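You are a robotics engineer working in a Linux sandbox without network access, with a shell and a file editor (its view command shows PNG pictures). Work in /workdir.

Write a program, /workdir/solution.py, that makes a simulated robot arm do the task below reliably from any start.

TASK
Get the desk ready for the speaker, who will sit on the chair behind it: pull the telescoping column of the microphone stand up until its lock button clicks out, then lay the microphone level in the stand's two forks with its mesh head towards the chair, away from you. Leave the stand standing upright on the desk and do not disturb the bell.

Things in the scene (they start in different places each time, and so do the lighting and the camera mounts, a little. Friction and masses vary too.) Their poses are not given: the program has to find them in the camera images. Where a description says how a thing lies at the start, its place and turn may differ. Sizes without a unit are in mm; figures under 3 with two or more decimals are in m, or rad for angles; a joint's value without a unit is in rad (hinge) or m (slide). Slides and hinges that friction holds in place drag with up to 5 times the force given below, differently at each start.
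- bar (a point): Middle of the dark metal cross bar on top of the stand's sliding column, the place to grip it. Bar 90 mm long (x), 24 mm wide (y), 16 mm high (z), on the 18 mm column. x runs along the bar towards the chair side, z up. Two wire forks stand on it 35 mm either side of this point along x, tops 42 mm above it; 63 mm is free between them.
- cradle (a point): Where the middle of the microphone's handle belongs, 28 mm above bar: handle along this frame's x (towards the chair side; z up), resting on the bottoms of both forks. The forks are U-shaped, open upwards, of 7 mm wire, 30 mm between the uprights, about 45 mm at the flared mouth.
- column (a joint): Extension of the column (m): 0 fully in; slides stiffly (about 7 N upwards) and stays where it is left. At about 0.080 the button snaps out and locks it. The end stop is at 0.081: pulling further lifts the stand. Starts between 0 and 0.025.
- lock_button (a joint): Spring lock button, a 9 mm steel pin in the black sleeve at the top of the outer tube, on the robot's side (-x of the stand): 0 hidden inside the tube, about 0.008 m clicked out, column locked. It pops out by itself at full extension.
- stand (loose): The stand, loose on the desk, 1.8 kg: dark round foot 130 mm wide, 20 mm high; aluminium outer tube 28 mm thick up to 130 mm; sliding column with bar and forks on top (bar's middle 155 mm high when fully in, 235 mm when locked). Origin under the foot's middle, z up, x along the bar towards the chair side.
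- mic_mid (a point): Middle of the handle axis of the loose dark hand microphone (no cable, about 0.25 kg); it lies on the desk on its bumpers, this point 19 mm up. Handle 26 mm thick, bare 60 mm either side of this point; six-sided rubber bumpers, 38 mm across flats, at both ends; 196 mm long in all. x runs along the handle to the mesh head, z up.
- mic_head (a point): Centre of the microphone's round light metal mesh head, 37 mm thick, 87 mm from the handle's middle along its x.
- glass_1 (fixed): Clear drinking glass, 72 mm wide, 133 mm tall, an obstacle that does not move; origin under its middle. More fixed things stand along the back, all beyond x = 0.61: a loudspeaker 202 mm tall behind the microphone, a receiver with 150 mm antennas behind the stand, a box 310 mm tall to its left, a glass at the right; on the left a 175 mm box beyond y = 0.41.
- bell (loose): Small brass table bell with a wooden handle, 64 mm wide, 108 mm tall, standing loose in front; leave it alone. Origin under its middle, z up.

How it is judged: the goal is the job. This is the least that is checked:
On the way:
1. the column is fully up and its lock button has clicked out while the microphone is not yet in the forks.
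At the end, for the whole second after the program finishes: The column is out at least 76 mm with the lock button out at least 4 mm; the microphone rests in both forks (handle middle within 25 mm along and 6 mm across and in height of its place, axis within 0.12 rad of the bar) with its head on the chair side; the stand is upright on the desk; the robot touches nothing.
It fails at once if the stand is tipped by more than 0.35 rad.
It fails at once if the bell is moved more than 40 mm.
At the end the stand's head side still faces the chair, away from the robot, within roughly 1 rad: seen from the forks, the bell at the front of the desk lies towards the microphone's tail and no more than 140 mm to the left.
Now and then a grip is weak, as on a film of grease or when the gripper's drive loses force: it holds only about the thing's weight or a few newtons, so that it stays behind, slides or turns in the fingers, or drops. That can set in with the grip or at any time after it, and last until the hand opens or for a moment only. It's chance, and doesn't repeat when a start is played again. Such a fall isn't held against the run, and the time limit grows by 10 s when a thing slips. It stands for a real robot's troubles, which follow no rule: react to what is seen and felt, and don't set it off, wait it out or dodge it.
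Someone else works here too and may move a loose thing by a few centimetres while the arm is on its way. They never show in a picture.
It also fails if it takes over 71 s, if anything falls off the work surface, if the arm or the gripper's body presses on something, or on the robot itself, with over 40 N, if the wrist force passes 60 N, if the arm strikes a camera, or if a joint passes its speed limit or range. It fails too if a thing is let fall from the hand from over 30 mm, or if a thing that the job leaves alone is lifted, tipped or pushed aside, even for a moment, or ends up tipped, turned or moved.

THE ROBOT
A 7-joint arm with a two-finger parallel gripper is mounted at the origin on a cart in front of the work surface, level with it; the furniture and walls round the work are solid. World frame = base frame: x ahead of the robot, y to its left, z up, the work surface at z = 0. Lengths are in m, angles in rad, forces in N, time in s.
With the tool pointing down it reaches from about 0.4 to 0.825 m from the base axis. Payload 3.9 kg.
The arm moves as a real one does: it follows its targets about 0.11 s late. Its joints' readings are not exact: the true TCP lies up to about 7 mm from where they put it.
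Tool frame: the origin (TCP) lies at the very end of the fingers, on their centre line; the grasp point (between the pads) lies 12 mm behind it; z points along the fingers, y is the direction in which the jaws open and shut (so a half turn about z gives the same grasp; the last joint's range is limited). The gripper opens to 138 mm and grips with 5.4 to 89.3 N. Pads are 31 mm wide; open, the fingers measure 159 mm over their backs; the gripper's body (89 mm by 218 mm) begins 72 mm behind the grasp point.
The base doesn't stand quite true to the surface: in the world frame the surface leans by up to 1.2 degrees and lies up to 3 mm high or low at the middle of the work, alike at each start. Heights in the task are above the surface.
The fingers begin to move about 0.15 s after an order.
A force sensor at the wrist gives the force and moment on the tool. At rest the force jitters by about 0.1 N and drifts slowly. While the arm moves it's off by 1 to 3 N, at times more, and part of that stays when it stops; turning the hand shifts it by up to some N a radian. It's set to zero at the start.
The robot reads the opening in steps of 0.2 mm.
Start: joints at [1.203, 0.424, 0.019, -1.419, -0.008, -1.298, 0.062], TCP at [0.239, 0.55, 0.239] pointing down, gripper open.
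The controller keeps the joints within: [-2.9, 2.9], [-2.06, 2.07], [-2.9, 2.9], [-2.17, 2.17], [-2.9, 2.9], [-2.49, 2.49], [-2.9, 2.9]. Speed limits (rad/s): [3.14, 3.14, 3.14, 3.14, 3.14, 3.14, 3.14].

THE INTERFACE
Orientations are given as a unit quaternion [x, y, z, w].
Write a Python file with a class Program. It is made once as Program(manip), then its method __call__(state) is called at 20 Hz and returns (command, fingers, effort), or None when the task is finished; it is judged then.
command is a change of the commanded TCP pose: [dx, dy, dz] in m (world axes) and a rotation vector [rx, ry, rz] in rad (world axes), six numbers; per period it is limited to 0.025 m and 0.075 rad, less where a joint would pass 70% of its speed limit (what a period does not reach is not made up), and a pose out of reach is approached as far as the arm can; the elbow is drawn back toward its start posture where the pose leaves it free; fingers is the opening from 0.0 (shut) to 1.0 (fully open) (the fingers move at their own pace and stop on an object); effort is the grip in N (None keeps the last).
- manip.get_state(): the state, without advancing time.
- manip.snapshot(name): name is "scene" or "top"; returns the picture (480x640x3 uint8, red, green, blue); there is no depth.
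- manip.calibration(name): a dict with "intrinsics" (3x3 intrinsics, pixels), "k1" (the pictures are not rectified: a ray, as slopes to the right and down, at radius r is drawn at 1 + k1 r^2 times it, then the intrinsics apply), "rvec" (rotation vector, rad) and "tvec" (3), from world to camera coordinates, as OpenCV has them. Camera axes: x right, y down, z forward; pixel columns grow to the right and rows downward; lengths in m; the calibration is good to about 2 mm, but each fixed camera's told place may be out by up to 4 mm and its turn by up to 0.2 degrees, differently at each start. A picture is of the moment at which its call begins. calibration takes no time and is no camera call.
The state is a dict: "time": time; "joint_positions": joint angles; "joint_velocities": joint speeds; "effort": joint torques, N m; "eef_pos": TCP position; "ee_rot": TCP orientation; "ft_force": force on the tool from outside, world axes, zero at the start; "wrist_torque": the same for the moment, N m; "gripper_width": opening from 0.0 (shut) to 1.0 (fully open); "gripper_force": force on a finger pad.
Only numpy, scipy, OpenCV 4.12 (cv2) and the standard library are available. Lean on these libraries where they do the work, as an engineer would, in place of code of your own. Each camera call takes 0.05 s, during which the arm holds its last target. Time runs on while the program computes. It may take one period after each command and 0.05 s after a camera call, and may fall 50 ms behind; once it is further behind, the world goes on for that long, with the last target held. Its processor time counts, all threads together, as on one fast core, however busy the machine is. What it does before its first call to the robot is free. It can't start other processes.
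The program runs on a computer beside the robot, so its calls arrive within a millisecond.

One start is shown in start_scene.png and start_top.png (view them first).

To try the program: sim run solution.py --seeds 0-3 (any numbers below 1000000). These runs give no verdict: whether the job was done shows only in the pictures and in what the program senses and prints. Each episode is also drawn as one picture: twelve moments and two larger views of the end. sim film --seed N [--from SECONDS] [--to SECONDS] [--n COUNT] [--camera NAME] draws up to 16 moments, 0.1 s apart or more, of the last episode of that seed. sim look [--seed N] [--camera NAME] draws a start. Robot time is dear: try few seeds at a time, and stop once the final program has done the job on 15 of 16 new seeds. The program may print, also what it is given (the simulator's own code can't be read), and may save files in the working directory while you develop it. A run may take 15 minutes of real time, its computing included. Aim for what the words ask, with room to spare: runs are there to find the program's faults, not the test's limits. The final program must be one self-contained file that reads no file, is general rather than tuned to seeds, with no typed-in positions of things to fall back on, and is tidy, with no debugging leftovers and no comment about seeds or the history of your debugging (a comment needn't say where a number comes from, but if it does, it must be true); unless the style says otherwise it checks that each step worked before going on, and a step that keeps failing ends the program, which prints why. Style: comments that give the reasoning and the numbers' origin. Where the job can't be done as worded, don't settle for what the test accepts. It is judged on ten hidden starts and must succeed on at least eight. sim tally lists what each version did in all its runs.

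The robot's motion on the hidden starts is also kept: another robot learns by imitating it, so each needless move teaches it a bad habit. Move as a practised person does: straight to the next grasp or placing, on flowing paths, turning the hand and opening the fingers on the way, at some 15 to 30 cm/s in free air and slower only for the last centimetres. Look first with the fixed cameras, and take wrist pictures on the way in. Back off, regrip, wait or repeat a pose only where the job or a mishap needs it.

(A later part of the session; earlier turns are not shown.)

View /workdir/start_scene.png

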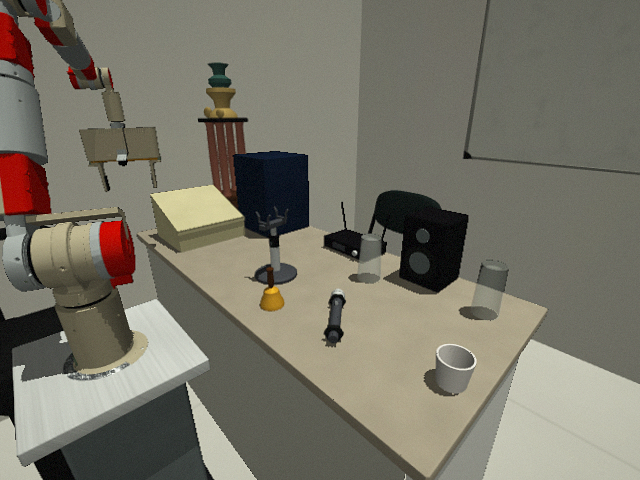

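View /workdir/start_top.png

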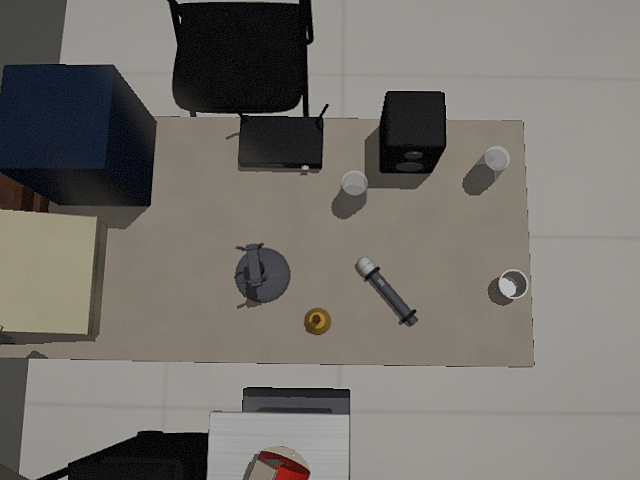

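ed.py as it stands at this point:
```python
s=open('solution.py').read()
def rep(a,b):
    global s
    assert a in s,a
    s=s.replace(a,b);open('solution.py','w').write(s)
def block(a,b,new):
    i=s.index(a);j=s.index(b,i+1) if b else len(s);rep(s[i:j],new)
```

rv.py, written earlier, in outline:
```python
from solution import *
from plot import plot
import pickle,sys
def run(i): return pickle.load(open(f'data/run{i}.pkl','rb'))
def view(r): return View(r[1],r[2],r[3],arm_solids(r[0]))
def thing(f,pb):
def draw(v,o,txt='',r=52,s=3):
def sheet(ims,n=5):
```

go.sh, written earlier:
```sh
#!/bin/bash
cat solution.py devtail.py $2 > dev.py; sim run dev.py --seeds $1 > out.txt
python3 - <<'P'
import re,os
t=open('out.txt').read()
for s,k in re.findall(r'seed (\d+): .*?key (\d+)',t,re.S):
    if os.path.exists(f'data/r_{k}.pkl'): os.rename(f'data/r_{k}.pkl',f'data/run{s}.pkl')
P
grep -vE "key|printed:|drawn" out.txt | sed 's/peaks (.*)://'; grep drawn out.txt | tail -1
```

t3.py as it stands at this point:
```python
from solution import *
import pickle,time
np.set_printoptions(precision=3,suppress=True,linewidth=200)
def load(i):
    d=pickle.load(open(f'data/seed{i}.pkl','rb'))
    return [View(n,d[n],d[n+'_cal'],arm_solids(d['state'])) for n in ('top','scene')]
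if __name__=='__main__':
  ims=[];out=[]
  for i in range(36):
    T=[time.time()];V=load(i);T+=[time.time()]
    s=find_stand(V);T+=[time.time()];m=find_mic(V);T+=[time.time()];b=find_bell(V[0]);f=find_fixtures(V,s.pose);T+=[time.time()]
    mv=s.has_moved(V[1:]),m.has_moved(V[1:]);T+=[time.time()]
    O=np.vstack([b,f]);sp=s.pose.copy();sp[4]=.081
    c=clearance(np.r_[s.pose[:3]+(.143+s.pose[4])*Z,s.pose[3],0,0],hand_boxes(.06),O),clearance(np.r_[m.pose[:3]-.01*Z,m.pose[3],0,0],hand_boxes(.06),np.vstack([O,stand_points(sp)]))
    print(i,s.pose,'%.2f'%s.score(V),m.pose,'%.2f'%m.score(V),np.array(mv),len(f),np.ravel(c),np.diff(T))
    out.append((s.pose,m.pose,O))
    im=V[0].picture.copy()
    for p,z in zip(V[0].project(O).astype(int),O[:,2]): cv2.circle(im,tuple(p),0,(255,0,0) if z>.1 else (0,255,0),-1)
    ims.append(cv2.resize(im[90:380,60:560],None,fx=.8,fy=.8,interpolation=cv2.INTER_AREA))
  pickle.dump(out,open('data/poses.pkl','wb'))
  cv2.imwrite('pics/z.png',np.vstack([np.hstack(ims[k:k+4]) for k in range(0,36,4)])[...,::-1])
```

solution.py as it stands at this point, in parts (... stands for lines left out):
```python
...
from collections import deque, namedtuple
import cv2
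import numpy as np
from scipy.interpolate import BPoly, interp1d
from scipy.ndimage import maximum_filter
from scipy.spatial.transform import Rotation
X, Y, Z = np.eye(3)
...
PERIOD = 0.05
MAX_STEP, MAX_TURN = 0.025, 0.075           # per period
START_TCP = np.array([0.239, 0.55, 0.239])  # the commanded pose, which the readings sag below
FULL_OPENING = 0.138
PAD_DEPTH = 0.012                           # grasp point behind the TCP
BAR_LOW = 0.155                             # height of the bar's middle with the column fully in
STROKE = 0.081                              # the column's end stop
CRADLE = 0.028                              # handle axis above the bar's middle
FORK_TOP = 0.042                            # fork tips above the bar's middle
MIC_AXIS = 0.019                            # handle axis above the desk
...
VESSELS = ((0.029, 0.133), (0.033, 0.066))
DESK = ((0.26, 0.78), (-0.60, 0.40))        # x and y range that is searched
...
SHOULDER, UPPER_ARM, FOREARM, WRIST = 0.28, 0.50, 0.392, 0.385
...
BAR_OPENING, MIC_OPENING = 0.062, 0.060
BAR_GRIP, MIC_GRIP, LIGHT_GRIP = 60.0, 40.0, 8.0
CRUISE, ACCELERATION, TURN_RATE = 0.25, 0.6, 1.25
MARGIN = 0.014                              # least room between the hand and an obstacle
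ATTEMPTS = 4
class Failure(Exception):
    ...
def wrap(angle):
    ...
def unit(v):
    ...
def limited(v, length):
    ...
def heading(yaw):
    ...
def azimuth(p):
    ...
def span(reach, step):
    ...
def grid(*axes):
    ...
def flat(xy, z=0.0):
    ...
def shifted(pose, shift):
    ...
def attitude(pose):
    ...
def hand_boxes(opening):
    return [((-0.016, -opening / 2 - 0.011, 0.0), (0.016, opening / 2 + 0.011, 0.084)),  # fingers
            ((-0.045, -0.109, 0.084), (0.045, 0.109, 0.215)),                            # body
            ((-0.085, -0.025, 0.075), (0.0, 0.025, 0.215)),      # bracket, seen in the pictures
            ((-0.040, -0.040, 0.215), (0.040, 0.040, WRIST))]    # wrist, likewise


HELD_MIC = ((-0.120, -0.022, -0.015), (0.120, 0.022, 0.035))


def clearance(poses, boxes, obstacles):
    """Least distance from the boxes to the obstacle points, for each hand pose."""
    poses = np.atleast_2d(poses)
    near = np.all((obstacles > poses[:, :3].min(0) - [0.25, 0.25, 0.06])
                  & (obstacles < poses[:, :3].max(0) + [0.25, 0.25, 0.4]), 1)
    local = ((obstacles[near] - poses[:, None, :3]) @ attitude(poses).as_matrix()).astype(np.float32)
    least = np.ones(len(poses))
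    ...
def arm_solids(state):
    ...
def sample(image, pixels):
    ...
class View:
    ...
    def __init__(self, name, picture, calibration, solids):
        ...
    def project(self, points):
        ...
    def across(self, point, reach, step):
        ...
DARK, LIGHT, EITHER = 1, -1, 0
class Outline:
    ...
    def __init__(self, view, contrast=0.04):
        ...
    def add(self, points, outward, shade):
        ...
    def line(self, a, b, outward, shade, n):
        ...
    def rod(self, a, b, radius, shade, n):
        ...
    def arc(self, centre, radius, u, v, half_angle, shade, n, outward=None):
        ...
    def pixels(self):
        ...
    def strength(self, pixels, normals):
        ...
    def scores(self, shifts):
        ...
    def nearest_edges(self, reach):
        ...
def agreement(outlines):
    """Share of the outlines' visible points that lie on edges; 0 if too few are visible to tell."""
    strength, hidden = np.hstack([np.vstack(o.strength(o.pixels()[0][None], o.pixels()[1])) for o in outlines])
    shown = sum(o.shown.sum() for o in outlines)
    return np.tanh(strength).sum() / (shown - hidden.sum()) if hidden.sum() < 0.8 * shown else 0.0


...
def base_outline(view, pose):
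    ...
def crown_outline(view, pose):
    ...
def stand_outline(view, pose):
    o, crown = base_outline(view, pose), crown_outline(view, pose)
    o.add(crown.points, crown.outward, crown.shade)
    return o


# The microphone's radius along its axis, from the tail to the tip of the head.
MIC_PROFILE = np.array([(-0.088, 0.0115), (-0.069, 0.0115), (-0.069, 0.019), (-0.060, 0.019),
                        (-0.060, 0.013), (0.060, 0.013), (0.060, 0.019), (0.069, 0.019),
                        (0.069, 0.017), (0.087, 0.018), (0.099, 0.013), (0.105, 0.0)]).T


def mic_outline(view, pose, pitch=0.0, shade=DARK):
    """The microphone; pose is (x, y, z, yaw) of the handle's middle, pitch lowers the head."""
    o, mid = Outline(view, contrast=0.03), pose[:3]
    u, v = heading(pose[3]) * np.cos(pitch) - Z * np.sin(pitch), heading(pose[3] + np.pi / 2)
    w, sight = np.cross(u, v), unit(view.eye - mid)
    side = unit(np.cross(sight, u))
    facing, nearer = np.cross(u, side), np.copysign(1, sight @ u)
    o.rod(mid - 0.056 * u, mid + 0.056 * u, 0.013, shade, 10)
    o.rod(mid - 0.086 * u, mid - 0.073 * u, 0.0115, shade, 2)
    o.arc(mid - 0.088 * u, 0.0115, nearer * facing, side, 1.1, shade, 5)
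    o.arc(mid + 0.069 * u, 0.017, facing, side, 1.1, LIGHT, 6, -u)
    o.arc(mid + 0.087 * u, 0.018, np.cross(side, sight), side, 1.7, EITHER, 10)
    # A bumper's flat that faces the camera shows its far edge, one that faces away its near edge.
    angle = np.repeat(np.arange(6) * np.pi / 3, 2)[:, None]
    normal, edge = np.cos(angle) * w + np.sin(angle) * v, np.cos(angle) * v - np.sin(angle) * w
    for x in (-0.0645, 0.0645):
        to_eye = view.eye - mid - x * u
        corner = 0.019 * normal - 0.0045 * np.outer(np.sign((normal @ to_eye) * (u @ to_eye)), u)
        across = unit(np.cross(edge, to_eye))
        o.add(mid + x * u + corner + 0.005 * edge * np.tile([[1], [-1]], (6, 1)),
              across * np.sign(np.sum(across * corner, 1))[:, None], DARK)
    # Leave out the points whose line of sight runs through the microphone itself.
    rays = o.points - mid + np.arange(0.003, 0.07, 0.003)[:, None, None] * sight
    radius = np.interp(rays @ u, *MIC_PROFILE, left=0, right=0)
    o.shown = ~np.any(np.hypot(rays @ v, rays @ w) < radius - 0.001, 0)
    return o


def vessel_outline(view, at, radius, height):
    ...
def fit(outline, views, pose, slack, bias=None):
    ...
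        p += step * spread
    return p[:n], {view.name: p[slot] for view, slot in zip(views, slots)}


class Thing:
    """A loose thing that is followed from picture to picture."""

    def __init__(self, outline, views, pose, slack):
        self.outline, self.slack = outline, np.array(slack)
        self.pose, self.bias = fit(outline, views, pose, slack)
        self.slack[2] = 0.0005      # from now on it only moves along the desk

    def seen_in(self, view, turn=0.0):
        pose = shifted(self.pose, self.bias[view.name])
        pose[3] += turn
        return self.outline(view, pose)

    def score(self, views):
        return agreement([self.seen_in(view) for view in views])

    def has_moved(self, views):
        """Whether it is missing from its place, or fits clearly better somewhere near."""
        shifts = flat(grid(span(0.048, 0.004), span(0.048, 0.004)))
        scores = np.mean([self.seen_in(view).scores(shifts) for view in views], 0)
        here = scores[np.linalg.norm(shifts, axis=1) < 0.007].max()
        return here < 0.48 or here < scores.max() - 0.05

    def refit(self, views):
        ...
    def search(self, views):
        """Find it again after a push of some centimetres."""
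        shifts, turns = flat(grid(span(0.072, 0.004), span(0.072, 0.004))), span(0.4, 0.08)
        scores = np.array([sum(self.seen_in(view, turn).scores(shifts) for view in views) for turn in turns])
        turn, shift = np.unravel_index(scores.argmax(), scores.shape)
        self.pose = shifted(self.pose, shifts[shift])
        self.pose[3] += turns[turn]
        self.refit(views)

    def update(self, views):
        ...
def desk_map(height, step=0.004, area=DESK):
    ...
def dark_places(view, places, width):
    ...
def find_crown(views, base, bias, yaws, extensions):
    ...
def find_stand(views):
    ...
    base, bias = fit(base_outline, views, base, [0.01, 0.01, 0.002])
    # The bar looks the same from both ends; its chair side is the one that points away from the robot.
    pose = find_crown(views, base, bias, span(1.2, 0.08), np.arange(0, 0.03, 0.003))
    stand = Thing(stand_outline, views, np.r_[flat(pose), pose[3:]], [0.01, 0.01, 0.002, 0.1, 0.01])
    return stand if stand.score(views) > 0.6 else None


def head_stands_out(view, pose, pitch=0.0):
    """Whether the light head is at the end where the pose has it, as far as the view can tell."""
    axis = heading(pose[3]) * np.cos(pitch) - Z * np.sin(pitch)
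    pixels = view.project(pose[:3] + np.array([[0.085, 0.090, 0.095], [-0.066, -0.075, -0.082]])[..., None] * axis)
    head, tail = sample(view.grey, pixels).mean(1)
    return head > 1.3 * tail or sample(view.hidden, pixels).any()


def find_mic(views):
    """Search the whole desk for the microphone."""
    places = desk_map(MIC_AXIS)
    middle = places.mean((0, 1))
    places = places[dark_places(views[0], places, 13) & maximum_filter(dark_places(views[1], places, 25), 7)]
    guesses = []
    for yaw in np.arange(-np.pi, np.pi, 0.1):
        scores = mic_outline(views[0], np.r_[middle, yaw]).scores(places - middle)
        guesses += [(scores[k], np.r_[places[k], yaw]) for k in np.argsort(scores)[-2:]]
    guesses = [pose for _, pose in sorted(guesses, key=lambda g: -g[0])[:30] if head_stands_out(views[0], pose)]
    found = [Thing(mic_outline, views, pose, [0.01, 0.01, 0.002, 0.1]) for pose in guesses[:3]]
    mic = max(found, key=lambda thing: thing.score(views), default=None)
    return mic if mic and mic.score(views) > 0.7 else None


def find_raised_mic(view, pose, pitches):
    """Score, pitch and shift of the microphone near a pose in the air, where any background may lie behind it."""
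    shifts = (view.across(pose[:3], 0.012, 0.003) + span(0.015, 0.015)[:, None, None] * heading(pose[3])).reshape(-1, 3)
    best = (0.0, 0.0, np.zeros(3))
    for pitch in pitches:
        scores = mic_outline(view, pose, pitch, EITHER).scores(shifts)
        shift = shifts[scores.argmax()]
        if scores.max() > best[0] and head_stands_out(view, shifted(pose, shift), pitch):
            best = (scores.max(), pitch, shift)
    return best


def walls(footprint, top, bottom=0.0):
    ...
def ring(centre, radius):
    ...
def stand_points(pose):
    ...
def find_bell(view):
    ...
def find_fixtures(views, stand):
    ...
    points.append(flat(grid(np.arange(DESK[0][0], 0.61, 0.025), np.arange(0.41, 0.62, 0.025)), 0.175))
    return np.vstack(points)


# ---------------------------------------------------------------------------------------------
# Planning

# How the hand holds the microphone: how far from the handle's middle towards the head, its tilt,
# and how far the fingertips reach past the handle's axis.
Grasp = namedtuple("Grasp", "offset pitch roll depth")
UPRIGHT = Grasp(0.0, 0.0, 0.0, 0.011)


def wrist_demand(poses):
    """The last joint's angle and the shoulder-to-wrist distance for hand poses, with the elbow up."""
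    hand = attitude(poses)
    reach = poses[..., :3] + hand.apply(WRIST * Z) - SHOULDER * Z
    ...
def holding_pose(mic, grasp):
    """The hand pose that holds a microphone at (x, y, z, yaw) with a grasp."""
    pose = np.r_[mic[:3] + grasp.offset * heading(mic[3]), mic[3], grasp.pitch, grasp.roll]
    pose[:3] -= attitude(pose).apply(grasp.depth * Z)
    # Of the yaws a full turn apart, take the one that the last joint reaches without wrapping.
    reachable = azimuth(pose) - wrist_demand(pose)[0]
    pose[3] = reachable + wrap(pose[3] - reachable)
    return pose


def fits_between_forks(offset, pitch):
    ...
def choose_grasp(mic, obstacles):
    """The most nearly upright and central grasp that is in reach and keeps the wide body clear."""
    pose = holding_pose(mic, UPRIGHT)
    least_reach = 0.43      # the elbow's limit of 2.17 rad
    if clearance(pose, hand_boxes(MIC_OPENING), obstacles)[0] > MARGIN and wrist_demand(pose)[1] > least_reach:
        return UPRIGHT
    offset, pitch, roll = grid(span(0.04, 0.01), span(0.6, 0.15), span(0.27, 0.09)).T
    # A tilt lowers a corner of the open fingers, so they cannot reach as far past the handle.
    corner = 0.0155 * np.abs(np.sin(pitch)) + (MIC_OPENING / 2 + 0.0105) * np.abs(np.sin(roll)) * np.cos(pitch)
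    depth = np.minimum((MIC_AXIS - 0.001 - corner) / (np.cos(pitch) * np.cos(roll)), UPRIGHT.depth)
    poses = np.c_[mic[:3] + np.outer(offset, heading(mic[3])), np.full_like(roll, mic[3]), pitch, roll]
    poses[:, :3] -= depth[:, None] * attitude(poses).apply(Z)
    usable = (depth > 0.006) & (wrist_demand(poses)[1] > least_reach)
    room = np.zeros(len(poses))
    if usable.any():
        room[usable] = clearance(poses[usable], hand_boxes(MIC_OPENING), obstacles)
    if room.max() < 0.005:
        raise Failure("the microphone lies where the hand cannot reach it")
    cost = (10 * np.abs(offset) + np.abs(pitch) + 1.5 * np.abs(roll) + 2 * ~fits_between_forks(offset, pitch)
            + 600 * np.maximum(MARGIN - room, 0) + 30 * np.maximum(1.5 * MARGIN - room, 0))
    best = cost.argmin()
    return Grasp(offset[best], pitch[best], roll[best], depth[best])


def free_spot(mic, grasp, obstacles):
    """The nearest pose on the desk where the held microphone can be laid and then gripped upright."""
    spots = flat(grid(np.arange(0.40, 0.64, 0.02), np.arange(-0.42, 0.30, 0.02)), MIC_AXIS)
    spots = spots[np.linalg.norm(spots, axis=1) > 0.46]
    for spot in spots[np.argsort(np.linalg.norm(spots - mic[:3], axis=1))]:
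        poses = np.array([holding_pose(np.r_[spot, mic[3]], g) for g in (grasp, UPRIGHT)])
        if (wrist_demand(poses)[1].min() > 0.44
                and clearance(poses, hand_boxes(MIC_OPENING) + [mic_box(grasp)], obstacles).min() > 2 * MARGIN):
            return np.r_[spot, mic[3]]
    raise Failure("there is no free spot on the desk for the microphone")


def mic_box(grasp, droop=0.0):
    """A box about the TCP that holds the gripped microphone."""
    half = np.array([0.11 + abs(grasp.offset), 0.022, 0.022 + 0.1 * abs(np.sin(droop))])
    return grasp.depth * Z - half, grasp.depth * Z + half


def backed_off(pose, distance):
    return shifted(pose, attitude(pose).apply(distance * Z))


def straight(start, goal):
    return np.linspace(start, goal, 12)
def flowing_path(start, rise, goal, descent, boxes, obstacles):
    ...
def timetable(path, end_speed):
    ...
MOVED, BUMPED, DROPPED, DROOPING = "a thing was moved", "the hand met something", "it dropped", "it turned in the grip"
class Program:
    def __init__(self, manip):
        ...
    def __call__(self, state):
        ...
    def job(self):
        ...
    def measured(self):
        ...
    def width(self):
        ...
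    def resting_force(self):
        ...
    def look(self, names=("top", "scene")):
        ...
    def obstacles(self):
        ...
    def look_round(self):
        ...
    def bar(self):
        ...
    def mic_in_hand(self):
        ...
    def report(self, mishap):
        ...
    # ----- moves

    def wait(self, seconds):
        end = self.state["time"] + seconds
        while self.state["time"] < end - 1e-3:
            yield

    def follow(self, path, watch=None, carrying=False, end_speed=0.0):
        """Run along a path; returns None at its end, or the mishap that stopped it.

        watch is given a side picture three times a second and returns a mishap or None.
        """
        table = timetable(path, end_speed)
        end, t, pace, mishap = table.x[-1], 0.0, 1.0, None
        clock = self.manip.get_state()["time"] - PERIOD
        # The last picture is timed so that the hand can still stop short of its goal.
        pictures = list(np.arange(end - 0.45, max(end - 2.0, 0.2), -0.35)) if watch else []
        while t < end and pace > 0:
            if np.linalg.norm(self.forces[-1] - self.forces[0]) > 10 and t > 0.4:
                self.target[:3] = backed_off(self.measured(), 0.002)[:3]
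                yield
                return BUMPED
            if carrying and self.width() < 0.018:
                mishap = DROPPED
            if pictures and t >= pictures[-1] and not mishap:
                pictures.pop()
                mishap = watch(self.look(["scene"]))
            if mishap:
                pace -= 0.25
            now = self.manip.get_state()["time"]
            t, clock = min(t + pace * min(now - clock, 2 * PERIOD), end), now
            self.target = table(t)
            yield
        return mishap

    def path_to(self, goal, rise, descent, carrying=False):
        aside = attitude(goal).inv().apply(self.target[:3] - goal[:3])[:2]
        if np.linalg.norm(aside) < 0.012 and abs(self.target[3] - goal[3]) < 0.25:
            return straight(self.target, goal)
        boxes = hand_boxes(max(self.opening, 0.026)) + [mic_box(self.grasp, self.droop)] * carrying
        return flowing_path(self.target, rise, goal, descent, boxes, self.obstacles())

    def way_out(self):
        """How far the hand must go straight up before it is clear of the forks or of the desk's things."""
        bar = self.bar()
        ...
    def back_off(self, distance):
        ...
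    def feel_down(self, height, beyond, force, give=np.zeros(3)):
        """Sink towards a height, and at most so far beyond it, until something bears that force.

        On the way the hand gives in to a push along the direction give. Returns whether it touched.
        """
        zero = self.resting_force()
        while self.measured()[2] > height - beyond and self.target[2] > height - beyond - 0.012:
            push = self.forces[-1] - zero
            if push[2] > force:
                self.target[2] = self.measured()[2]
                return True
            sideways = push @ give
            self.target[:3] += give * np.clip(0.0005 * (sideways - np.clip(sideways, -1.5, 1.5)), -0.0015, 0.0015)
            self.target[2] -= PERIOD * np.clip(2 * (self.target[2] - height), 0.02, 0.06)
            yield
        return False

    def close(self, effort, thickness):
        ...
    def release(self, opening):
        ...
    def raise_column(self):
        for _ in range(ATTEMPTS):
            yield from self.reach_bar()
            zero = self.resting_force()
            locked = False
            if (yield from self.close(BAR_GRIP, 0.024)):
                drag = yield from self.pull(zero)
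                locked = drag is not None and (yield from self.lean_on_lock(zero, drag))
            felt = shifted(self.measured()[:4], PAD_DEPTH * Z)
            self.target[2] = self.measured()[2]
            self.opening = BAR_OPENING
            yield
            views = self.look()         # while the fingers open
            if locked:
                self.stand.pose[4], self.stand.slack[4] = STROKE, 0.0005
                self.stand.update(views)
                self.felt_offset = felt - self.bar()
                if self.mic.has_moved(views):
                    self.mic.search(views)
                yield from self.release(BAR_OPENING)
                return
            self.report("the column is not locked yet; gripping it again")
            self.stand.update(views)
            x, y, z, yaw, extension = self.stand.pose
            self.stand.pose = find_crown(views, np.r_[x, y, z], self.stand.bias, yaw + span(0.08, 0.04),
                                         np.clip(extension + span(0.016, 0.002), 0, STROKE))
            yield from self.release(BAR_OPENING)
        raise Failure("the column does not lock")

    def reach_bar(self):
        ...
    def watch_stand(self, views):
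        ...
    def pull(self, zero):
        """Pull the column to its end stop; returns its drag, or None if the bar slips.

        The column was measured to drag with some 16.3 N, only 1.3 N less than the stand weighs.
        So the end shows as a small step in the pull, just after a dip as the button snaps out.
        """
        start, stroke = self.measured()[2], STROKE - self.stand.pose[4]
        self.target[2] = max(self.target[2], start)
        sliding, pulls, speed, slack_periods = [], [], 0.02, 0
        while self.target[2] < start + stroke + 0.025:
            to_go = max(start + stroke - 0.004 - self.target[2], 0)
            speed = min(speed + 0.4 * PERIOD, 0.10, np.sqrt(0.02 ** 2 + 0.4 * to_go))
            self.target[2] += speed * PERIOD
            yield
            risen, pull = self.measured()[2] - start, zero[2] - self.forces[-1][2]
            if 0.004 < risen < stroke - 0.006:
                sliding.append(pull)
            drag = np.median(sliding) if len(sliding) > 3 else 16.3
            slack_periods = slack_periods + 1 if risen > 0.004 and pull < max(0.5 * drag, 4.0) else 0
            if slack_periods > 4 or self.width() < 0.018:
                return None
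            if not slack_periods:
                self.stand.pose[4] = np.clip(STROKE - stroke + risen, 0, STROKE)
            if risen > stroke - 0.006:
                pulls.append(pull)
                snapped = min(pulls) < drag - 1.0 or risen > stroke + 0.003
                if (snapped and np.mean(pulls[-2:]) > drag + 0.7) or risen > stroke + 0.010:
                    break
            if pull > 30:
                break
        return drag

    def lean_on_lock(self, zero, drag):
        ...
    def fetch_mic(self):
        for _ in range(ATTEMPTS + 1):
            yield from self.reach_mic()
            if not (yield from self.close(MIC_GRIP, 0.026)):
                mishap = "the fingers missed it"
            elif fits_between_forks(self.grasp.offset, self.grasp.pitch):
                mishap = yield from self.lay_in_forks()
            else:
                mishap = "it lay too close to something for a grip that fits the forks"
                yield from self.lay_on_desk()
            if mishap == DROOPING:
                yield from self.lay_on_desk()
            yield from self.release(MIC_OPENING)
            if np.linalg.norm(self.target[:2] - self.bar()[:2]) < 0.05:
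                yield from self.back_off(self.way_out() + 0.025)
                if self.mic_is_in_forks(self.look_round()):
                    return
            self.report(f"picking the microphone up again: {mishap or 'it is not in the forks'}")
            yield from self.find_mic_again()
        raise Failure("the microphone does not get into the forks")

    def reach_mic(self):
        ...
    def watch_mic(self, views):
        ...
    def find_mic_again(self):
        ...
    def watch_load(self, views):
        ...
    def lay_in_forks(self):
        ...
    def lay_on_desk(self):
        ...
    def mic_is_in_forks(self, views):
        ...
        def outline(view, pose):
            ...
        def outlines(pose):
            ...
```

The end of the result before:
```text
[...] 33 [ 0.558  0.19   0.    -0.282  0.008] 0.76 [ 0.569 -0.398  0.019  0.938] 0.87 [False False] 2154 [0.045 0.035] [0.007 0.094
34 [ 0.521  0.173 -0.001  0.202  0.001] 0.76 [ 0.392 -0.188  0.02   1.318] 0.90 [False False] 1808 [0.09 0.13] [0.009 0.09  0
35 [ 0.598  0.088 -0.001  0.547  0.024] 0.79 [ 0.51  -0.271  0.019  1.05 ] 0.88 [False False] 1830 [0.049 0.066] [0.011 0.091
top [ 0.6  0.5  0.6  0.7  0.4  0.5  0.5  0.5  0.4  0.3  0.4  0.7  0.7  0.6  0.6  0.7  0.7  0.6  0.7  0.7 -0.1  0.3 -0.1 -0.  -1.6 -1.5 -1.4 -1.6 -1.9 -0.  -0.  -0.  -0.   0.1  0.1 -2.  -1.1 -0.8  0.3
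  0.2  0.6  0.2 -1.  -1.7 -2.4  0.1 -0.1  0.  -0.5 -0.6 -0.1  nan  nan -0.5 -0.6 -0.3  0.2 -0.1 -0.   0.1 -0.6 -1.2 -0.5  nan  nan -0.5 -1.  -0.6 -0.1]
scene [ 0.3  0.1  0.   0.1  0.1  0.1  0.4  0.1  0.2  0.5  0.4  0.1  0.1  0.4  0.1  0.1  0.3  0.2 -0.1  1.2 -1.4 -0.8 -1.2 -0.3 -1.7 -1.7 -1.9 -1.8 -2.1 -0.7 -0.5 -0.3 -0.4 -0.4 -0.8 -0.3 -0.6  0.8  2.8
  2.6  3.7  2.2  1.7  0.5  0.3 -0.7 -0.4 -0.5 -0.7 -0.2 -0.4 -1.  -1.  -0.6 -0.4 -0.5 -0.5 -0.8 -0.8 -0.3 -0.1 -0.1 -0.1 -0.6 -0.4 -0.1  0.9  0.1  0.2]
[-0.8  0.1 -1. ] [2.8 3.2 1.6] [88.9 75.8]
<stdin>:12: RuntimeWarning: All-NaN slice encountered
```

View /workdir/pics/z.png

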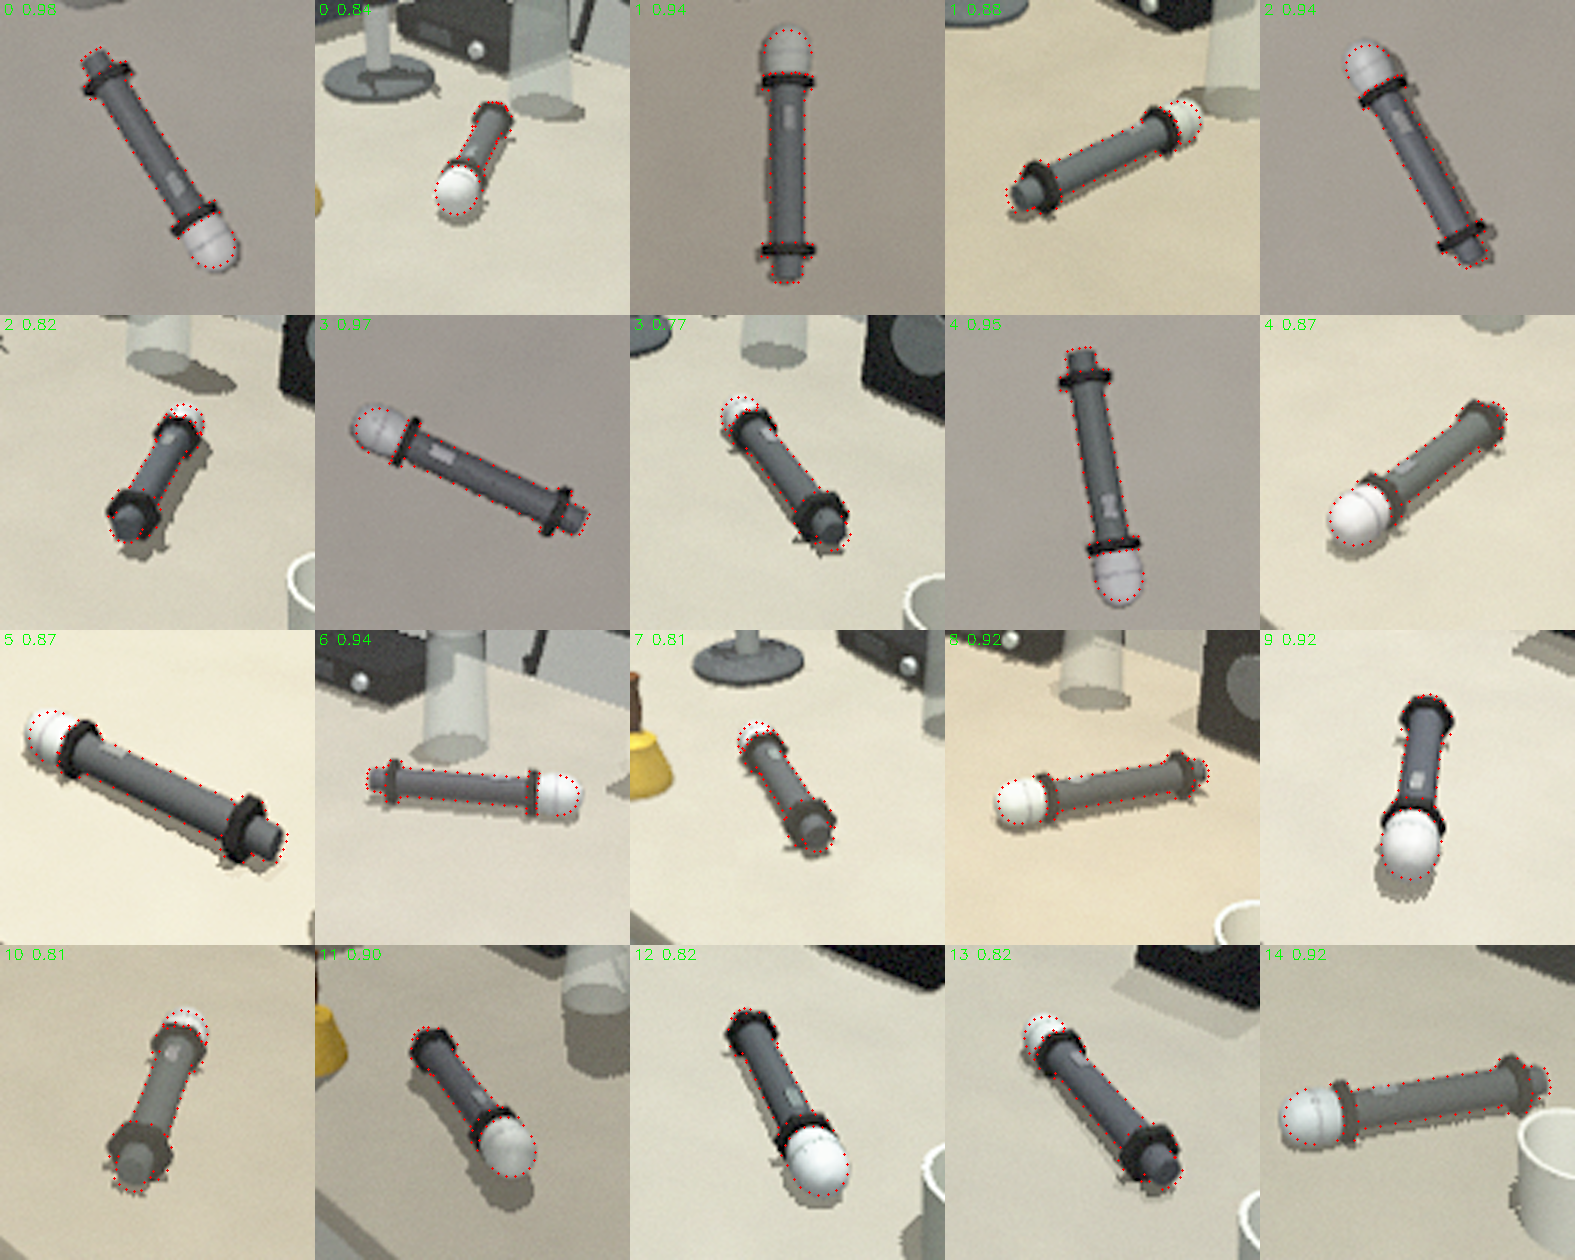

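```bash
cd /workdir; export OMP_NUM_THREADS=1; python3 - <<'E'
from ed import *
rep("mid - 0.088 * u, 0.0115","mid - 0.086 * u, 0.0115");rep("o.rod(mid - 0.086 * u","o.rod(mid - 0.084 * u");rep("o.arc(mid + 0.087 * u, 0.018","o.arc(mid + 0.091 * u, 0.018")
rep("(-0.088, 0.0115)","(-0.086, 0.0115)");rep("(0.087, 0.018), (0.099, 0.013), (0.105, 0.0)","(0.091, 0.018), (0.103, 0.013), (0.109, 0.0)")
rep("""    def __init__(self, outline, views, pose, slack):""","""    def __init__(self, outline, views, pose, slack, bias=None):""")
rep("fit(outline, views, pose, slack)\n","fit(outline, views, pose, slack, bias)\n")
block("def find_mic(","def find_raised_mic",'''def find_mic(views, bias=None):
    """Search the whole desk for the microphone: from above, and from the side where the arm is in the way."""
    top, scene = views
    desk = desk_map(MIC_AXIS)
    hidden = sample(top.hidden, top.project(desk)) > 0
    likely = dark_places(top, desk, 13) & maximum_filter(dark_places(scene, desk, 25), 5)
    likely &= np.indices(likely.shape).sum(0) % 2 == 0      # every other place is fine enough
    found = []
    for view, places in ((top, desk[likely & ~hidden]), (scene, desk[likely & hidden])):
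        if len(places) == 0:
            continue
        guesses, middle = [], places.mean(0)
        for yaw in np.arange(-np.pi, np.pi, 0.09):
            scores = mic_outline(view, np.r_[middle + (bias[view.name] if bias else 0), yaw]).scores(places - middle)
            guesses.append((scores.max(), np.r_[places[scores.argmax()], yaw]))
        guesses = [pose for _, pose in sorted(guesses, key=lambda g: -g[0]) if head_stands_out(view, pose)]
        found += [Thing(mic_outline, views, pose, [0.01, 0.01, 0.002, 0.1], bias) for pose in guesses[:3]]
    found = [mic for mic in found if is_mic(mic, views)]
    return max(found, key=lambda mic: mic.evidence(views, np.zeros((1, 3)))[0], default=None)


def is_mic(thing, views):
    return thing.score(views) > 0.68 and all(
        head_stands_out(view, shifted(thing.pose, thing.bias[view.name])) for view in views)


''')
block("def head_stands_out","def find_mic(",'''def head_stands_out(view, pose, pitch=0.0):
    """Whether the light head is at the end where the pose has it, as far as the view can tell."""
    axis = heading(pose[3]) * np.cos(pitch) - Z * np.sin(pitch)
    along = np.array([[0.085, 0.095, 0.105], [-0.065, -0.055, -0.045]])
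    pixels = view.project(pose[:3] + 0.004 * Z + along[..., None] * axis)
    head, tail = sample(view.grey, pixels)
    return head.max() > 1.3 * tail.mean() or sample(view.hidden, pixels).any()


''')
block("    def has_moved","    def refit",'''    def evidence(self, views, shifts, turn=0.0):
        """Outline scores for each shift, each view weighted by how much of the thing it can see."""
        outlines = [self.seen_in(view, turn) for view in views]
        weights = [1.1 - sample(o.view.hidden, o.view.project(o.points[None])).mean() for o in outlines]
        return np.average([o.scores(shifts) for o in outlines], 0, weights)

    def has_moved(self, views):
        """Whether it is missing from its place, or fits clearly better somewhere near."""
        here = self.evidence(views, flat(grid(span(0.006, 0.002), span(0.006, 0.002)))).max()
        near = self.evidence(views, flat(grid(span(0.048, 0.004), span(0.048, 0.004)))).max()
        return here < 0.45 or here < near - 0.03

''')
rep("sum(self.seen_in(view, turn).scores(shifts) for view in views) for turn in turns","self.evidence(views, shifts, turn) for turn in turns")
rep("hidden.sum() < 0.8 * shown","hidden.sum() < 0.75 * shown")
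# smooth pictures
block("    def follow(","    def path_to",'''    def follow(self, path, watch=None, carrying=False, end_speed=0.0):
        """Run along a path; returns None at its end, or the mishap that stopped it.

        watch is given side pictures on the way in, and returns a mishap or None.
        """
        table = timetable(path, end_speed)
        end, t, pace, mishap = table.x[-1], 0.0, 1.0, None
        # The last picture is timed so that the hand can still stop short of its goal.
        pictures = [end - lead for lead in (0.5, 1.0, 1.55) if watch and lead < end]
        picture_due = False
        while t < end and pace > 0:
            if t > 0.4 and np.linalg.norm(self.forces[-1] - self.resting_force()) > 11:
                self.target[:3] = backed_off(self.measured(), 0.002)[:3]
                yield
                return BUMPED
            # A picture holds the target for a period. Half a step more before it and half after
            # it keep the arm's speed even.
            step = 1.0
            if picture_due:
                mishap, picture_due, step = watch(self.look(["scene"])), False, 1.5
            elif pictures and t >= pictures[-1] and not mishap:
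                pictures.pop()
                picture_due, step = True, 1.5
            if carrying and self.width() < 0.018:
                mishap = DROPPED
            if mishap:
                pace -= 0.2
            t = min(t + max(pace, 0) * step * PERIOD, end)
            self.target = table(t)
            yield
        return mishap

''')
rep("""            self.target[2] = self.measured()[2]
            self.opening = BAR_OPENING""","""            self.target[:3] = self.measured()[:3]
            self.opening = BAR_OPENING""")
rep("speed = min(speed + 0.4 * PERIOD, 0.10,","speed = min(speed + 0.2 * PERIOD, 0.10,")
# grasp with skew
rep('''# How the hand holds the microphone: how far from the handle's middle towards the head, its tilt,
# and how far the fingertips reach past the handle's axis.
Grasp = namedtuple("Grasp", "offset pitch roll depth")
UPRIGHT = Grasp(0.0, 0.0, 0.0, 0.011)''','''# How the hand takes the microphone: how far from the handle's middle towards the head, how much
# the closing jaws turn it on the desk, the hand's tilt, and how far the fingertips reach past its axis.
Grasp = namedtuple("Grasp", "offset skew pitch roll depth")
UPRIGHT = Grasp(0.0, 0.0, 0.0, 0.0, 0.011)''')
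rep("heading(mic[3]), mic[3], grasp.pitch","heading(mic[3]), mic[3] + grasp.skew, grasp.pitch")
block("    offset, pitch, roll = grid(","def free_spot",'''    offset, skew, pitch, roll = grid([-0.04, -0.025, -0.01, 0, 0.01, 0.025, 0.04], span(0.3, 0.15),
                                     span(0.75, 0.15), span(0.27, 0.09)).T
    # A tilt lowers a corner of the open fingers, so they cannot reach as far past the handle.
    corner = 0.0155 * np.abs(np.sin(pitch)) + (MIC_OPENING / 2 + 0.0105) * np.abs(np.sin(roll)) * np.cos(pitch)
    depth = np.minimum((MIC_AXIS - 0.001 - corner) / (np.cos(pitch) * np.cos(roll)), UPRIGHT.depth)
    poses = np.c_[mic[:3] + np.outer(offset, heading(mic[3])), mic[3] + skew, pitch, roll]
    poses[:, :3] -= depth[:, None] * attitude(poses).apply(Z)
    awkward = (10 * np.abs(offset) + 2 * np.abs(skew) + np.abs(pitch) + 1.5 * np.abs(roll)
               + 2 * ~fits_between_forks(offset, pitch))
    usable = np.flatnonzero((depth > 0.006) & (wrist_demand(poses)[1] > least_reach))
    obstacles = obstacles[np.linalg.norm(obstacles[:, :2] - mic[:2], axis=1) < 0.22]
    best, least_cost = None, np.inf
    for batch in np.array_split(usable[np.argsort(awkward[usable])], 20):
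        if len(batch) == 0 or awkward[batch[0]] > least_cost:
            break
        room = clearance(poses[batch], hand_boxes(MIC_OPENING), obstacles)
        cost = awkward[batch] + 500 * np.maximum(MARGIN - room, 0) + np.where(room < 0.004, np.inf, 0)
        if cost.min() < least_cost:
            best, least_cost = batch[cost.argmin()], cost.min()
    if best is None:
        raise Failure("the microphone lies where the hand cannot reach it")
    return Grasp(offset[best], skew[best], pitch[best], roll[best], depth[best])


''')
rep("""            yield from self.reach_mic()
""","""            yield from self.reach_mic()
            self.grasp = self.grasp._replace(skew=0.0)      # closing squares the handle to the jaws
""")
block("def mic_box","def backed_off",'''def mic_boxes(grasp, droop=0.0):
    """A row of boxes about the TCP that covers the gripped microphone."""
    axis = Rotation.from_euler("YX", [grasp.pitch - droop, grasp.roll]).inv().apply(X)
    centres = grasp.depth * Z + np.outer(np.linspace(-0.07, 0.09, 4) - grasp.offset, axis)
    return [(centre - 0.022, centre + 0.022) for centre in centres]


''')
rep("[mic_box(self.grasp, self.droop)] * carrying","mic_boxes(self.grasp, self.droop) * carrying")
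block("        poses = np.array([holding_pose(np.r_[spot","    raise Failure(\"there is no free",'''        holds = [(holding_pose(np.r_[spot, mic[3]], g), g) for g in (UPRIGHT, grasp)]
        if all(wrist_demand(pose)[1] > 0.44
               and clearance(pose, hand_boxes(MIC_OPENING) + mic_boxes(g), obstacles)[0] > 2 * MARGIN
               for pose, g in holds):
            return np.r_[spot, mic[3]]
''')
rep('''HELD_MIC = ((-0.120, -0.022, -0.015), (0.120, 0.022, 0.035))


''','')
rep('''            ((-0.045, -0.109, 0.084), (0.045, 0.109, 0.215)),                            # body
''','''            ((-0.045, -0.109, 0.084), (0.045, 0.109, 0.215)),    # body
''')
E
cat > t4.py <<'E'
from rv import *
import solution
for i in map(int,sys.argv[1:]):
    L,V=run(i);print('seed',i)
    for r in V[2:]:
        if r[1]!='scene':continue
        v=view(r);out=''
        for f,k in((stand_outline,4),(mic_outline,5)):
            t=thing(f,r[k]);G=flat(grid(span(0.048, 0.004), span(0.048, 0.004)));e=t.evidence([v],G)
            out+=' | %.2f %.2f %s'%(t.evidence([v],flat(grid(span(0.006, 0.002), span(0.006, 0.002)))).max(),e.max(),(G[e.argmax()][:2]*1e3).round())
        if .02<r[0]['gripper_width']*.138<.03 and r[0]['time']>9:
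            m=shifted(r[6],r[4][1]['scene']);a=find_raised_mic(v,m,span(.15,.15));b=find_raised_mic(v,m,np.outer([1, -1], np.arange(0.3, 1.3, 0.15)).ravel())
            out+=' held %.2f %.2f %s / %.2f %.2f'%(*a,*b[:2])
        if r[0]['time']<22: print(' %.1f z%.2f'%(r[0]['time'],r[0]['eef_pos'][2]),out)
E
python3 t3.py > t3.out; cut -d']' -f6 t3.out | tail -3; python3 - <<'E'
from rv import *
import time
from t3 import load
ims=[]
for i,(s,m,O) in enumerate(pickle.load(open('data/poses.pkl','rb'))):
    s2=s.copy();s2[4]=.081;O2=np.vstack([O,stand_points(s2)]);t=time.time()
    try:
        g=choose_grasp(m,O2);h=holding_pose(m,g)
        if g!=UPRIGHT: print(i,np.array(g),clearance(h,hand_boxes(.06),O2),time.time()-t)
    except Failure: print(i,'fail')
    if i in(13,27):
        v=load(i)[0];im=cv2.resize(v.picture,None,fx=2,fy=2)
        for p in v.project(O2[O2[:,2]<.026]): cv2.circle(im,tuple((p*2).astype(int)),1,(255,0,0),-1)
        ims.append(im[150:750,150:1050,::-1])
sheet(ims,2)
E
./go.sh 0-3; python3 t4.py 0 1 2 3
```

View /workdir/pics/z.png

```text



6 [ 0.01 -0.3   0.3   0.09  0.01] [0.017] 0.013585805892944336
19 [0.    0.    0.    0.18  0.011] [0.014] 0.008129119873046875
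26 [-0.01   0.     0.     0.     0.011] [0.019] 0.009287595748901367
27 [0.04  0.3   0.45  0.    0.011] [0.014] 0.02384638786315918
seed 0: ran (19.45 s, 0.65 s of it while the program computed)
   {'wrist_N': 18.93, 'joint_speed': 0.36}
      5.9 pull ext0 27.2 end 84.0 drag 17.0; lock True lifted 5.1
      10.3 at mic [ 0.5547 -0.1286  0.0191 -2.5859] [0.    0.    0.    0.    0.011] felt [ 0.0007  0.0013 -0.0035  0.0806]
    11.8 s: picking the microphone up again: it dropped
      12.8 at mic [ 0.5551 -0.1295  0.019  -2.5885] [0.    0.    0.    0.    0.011] felt [ 0.0007  0.0013 -0.0035  0.0806]
      17.0 feel True dz 1.0 xy [ 0.9 -3.2] give [-0.4 -0.6]
      in forks True ag 0.82 [ 5.6  0.4 -0.9] yaw 0.060 pitch 0.004
    The column is locked and the microphone lies in the forks.
seed 1: ran (17.1 s, 0.7 s of it while the program computed)
   {'wrist_N': 18.47, 'joint_speed': 0.19}
      5.7 pull ext0 13.0 end 81.4 drag 15.4; lock True lifted 4.5
      10.2 at mic [ 0.4475 -0.2012  0.0196 -0.0155] [0.    0.    0.    0.    0.011] felt [-0.0012  0.0012 -0.0051  0.1418]
      14.7 feel True dz 2.9 xy [ 0.7 -1. ] give [0. 0.]
      in forks True ag 0.64 [ 4.7 -0.4 -2. ] yaw 0.139 pitch 0.000
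    The column is locked and the microphone lies in the forks.
seed 2: ran (18.23 s, 0.83 s of it while the program computed)
   {'wrist_N': 18.88, 'joint_speed': 0.36}; upsets: ['mic was moved 19 mm at 9.1 s']
      5.8 pull ext0 13.6 end 83.4 drag 16.7; lock True lifted 4.7
    9.9 s: on the way to the microphone a thing was moved
      11.2 at mic [ 0.5122 -0.2722  0.0192  0.4509] [0.    0.    0.    0.    0.011] felt [ 0.0004  0.0024 -0.004   0.0816]
      15.8 feel True dz 2.6 xy [0.2 0.5] give [0. 0.]
      in forks True ag 0.80 [ 2.6  1.2 -0.7] yaw 0.090 pitch -0.003
    The column is locked and the microphone lies in the forks.
seed 3: ran (17.84 s, 0.84 s of it while the program computed)
   {'wrist_N': 18.61, 'joint_speed': 0.38}; upsets: ['mic was moved 25 mm at 8.8 s']
      6.3 pull ext0 11.9 end 82.1 drag 15.7; lock True lifted 4.7
    9.3 s: on the way to the microphone a thing was moved
      11.2 at mic [ 0.507  -0.2731  0.0194  1.1168] [0.    0.    0.    0.    0.011] felt [-0.0013  0.0052 -0.0048  0.0045]
      15.4 feel True dz 2.4 xy [ 0.6 -0.5] give [0. 0.]
      in forks True ag 0.76 [ 3.1  0.3 -3.4] yaw 0.002 pitch 0.001
    The column is locked and the microphone lies in the forks.
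4 run
seed 3 drawn, picture: /workdir/pics/film_51_3.png
seed 0
 2.8 z0.26  | 0.78 0.77 [4. 4.] | 0.88 0.87 [4. 0.]
 3.4 z0.25  | 0.80 0.80 [4. 4.] | 0.88 0.87 [4. 0.]
 3.9 z0.22  | 0.79 0.79 [4. 4.] | 0.81 0.79 [4. 0.]
 6.8 z0.22  | 0.76 0.76 [ 4. -4.] | 0.80 0.79 [4. 0.]
 8.8 z0.23  | 0.79 0.77 [4. 8.] | 0.85 0.83 [4. 4.]
 9.4 z0.13  | 0.68 0.68 [8. 8.] | 0.93 0.91 [4. 0.]
 9.9 z0.05  | 0.74 0.74 [4. 8.] | 0.91 0.89 [ 0. -4.]
 11.8 z0.08  | 0.67 0.67 [4. 8.] | 0.92 0.92 [ 0. -4.]
 12.3 z0.05  | 0.73 0.73 [4. 8.] | 0.88 0.84 [ 0. -4.]
 14.4 z0.22  | 0.83 0.82 [8. 8.] | 0.11 0.28 [44. -8.] held 0.73 0.00 [-0.004 -0.012  0.003] / 0.54 0.30
 14.9 z0.30  | 0.85 0.85 [4. 4.] | 0.25 0.32 [ 44. -12.] held 0.67 0.00 [ 0.003 -0.002  0.003] / 0.49 -0.30
 15.4 z0.32  | 0.84 0.83 [4. 4.] | 0.20 0.30 [16. 16.] held 0.80 0.00 [ 0.003 -0.002  0.006] / 0.44 -1.20
 18.1 z0.31  | 0.67 0.67 [ 0. -4.] | 0.19 0.25 [28. 48.]
seed 1
 2.6 z0.25  | 0.80 0.79 [4. 4.] | 0.93 0.93 [-4. -4.]
 3.1 z0.24  | 0.79 0.78 [0. 0.] | 0.93 0.93 [-4. -4.]
 3.6 z0.19  | 0.76 0.75 [0. 0.] | 0.93 0.93 [-4. -4.]
 6.5 z0.22  | 0.70 0.69 [ 4. -4.] | 0.93 0.93 [-4. -4.]
 8.7 z0.20  | 0.69 0.68 [4. 4.] | 0.93 0.93 [-4. -4.]
 9.2 z0.11  | 0.64 0.64 [8. 8.] | 0.90 0.89 [-4. -4.]
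 9.8 z0.05  | 0.67 0.66 [4. 8.] | 0.91 0.90 [-4. -4.]
 12.1 z0.26  | 0.75 0.75 [4. 4.] | 0.06 0.20 [48.  8.] held 0.74 0.00 [ 0.009  0.007 -0.002] / 0.58 0.30
 12.7 z0.31  | 0.78 0.77 [4. 8.] | 0.06 0.20 [48.  8.] held 0.67 0.00 [-0.006 -0.012  0.002] / 0.55 -0.30
 13.2 z0.31  | 0.78 0.77 [4. 8.] | 0.06 0.19 [48.  8.] held 0.66 0.00 [ 0.003 -0.002  0.003] / 0.56 1.05
 15.8 z0.30  | 0.69 0.68 [-4. -4.] | 0.06 0.20 [48.  8.]
seed 2
 2.6 z0.25  | 0.81 0.81 [4. 4.] | 0.87 0.87 [ 0. -4.]
 3.1 z0.24  | 0.80 0.80 [4. 4.] | 0.86 0.86 [ 0. -4.]
 3.6 z0.20  | 0.78 0.78 [8. 8.] | 0.86 0.86 [ 0. -4.]
 6.6 z0.22  | 0.73 0.73 [ 0. -4.] | 0.86 0.86 [ 0. -4.]
 9.0 z0.19  | 0.81 0.79 [4. 8.] | 0.84 0.84 [ 0. -4.]
 9.5 z0.11  | 0.83 0.82 [0. 4.] | 0.35 0.85 [ 16. -12.]
 9.9 z0.08  | 0.84 0.82 [4. 8.] | 0.38 0.83 [ 16. -12.]
 10.2 z0.07  | 0.83 0.82 [4. 8.] | 0.85 0.85 [ 0. -4.]
 10.7 z0.05  | 0.83 0.82 [4. 8.] | 0.81 0.80 [-4.  0.]
 13.2 z0.22  | 0.83 0.81 [4. 8.] | 0.09 0.32 [ 8. 24.] held 0.71 0.00 [ 0.002 -0.002 -0.   ] / 0.59 0.30
 13.8 z0.29  | 0.82 0.81 [4. 8.] | 0.14 0.31 [-36.  40.] held 0.74 0.00 [ 0.004 -0.004 -0.003] / 0.52 0.30
 14.3 z0.32  | 0.84 0.83 [4. 8.] | 0.07 0.24 [-48.  48.] held 0.76 0.00 [ 0.005 -0.003 -0.   ] / 0.46 -0.30
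 16.9 z0.31  | 0.67 0.66 [ 0. -4.] | 0.07 0.23 [-36.  48.]
seed 3
 3.1 z0.25  | 0.84 0.84 [-4. -4.] | 0.84 0.84 [-4. -4.]
 3.7 z0.23  | 0.80 0.82 [8. 8.] | 0.84 0.83 [-4. -4.]
 4.2 z0.20  | 0.79 0.79 [8. 8.] | 0.84 0.83 [-4. -4.]
 7.1 z0.22  | 0.70 0.70 [ 8. -4.] | 0.84 0.83 [-4. -4.]
 9.0 z0.24  | 0.80 0.79 [-8. -8.] | 0.18 0.83 [-16.  20.]
 9.4 z0.20  | 0.75 0.75 [4. 4.] | 0.19 0.80 [-16.  20.]
 9.7 z0.20  | 0.74 0.74 [4. 4.] | 0.80 0.79 [-4.  0.]
 10.2 z0.13  | 0.70 0.70 [4. 0.] | 0.87 0.87 [0. 0.]
 10.7 z0.05  | 0.72 0.72 [-8. -8.] | 0.75 0.73 [0. 0.]
 12.8 z0.22  | 0.78 0.78 [-4. -4.] | 0.07 0.25 [-8. 44.] held 0.63 -0.15 [0.013 0.011 0.006] / 0.67 0.75
 13.4 z0.31  | 0.81 0.80 [-4. -4.] | 0.10 0.18 [48. 20.] held 0.77 0.00 [ 0.002 -0.002 -0.   ] / 0.54 -0.60
 13.9 z0.34  | 0.81 0.80 [4. 4.] | 0.02 0.08 [48. 28.] held 0.78 0.00 [ 0.012  0.004 -0.003] / 0.51 0.30
 16.5 z0.31  | 0.71 0.71 [4. 4.] | 0.02 0.08 [28. 48.]
```

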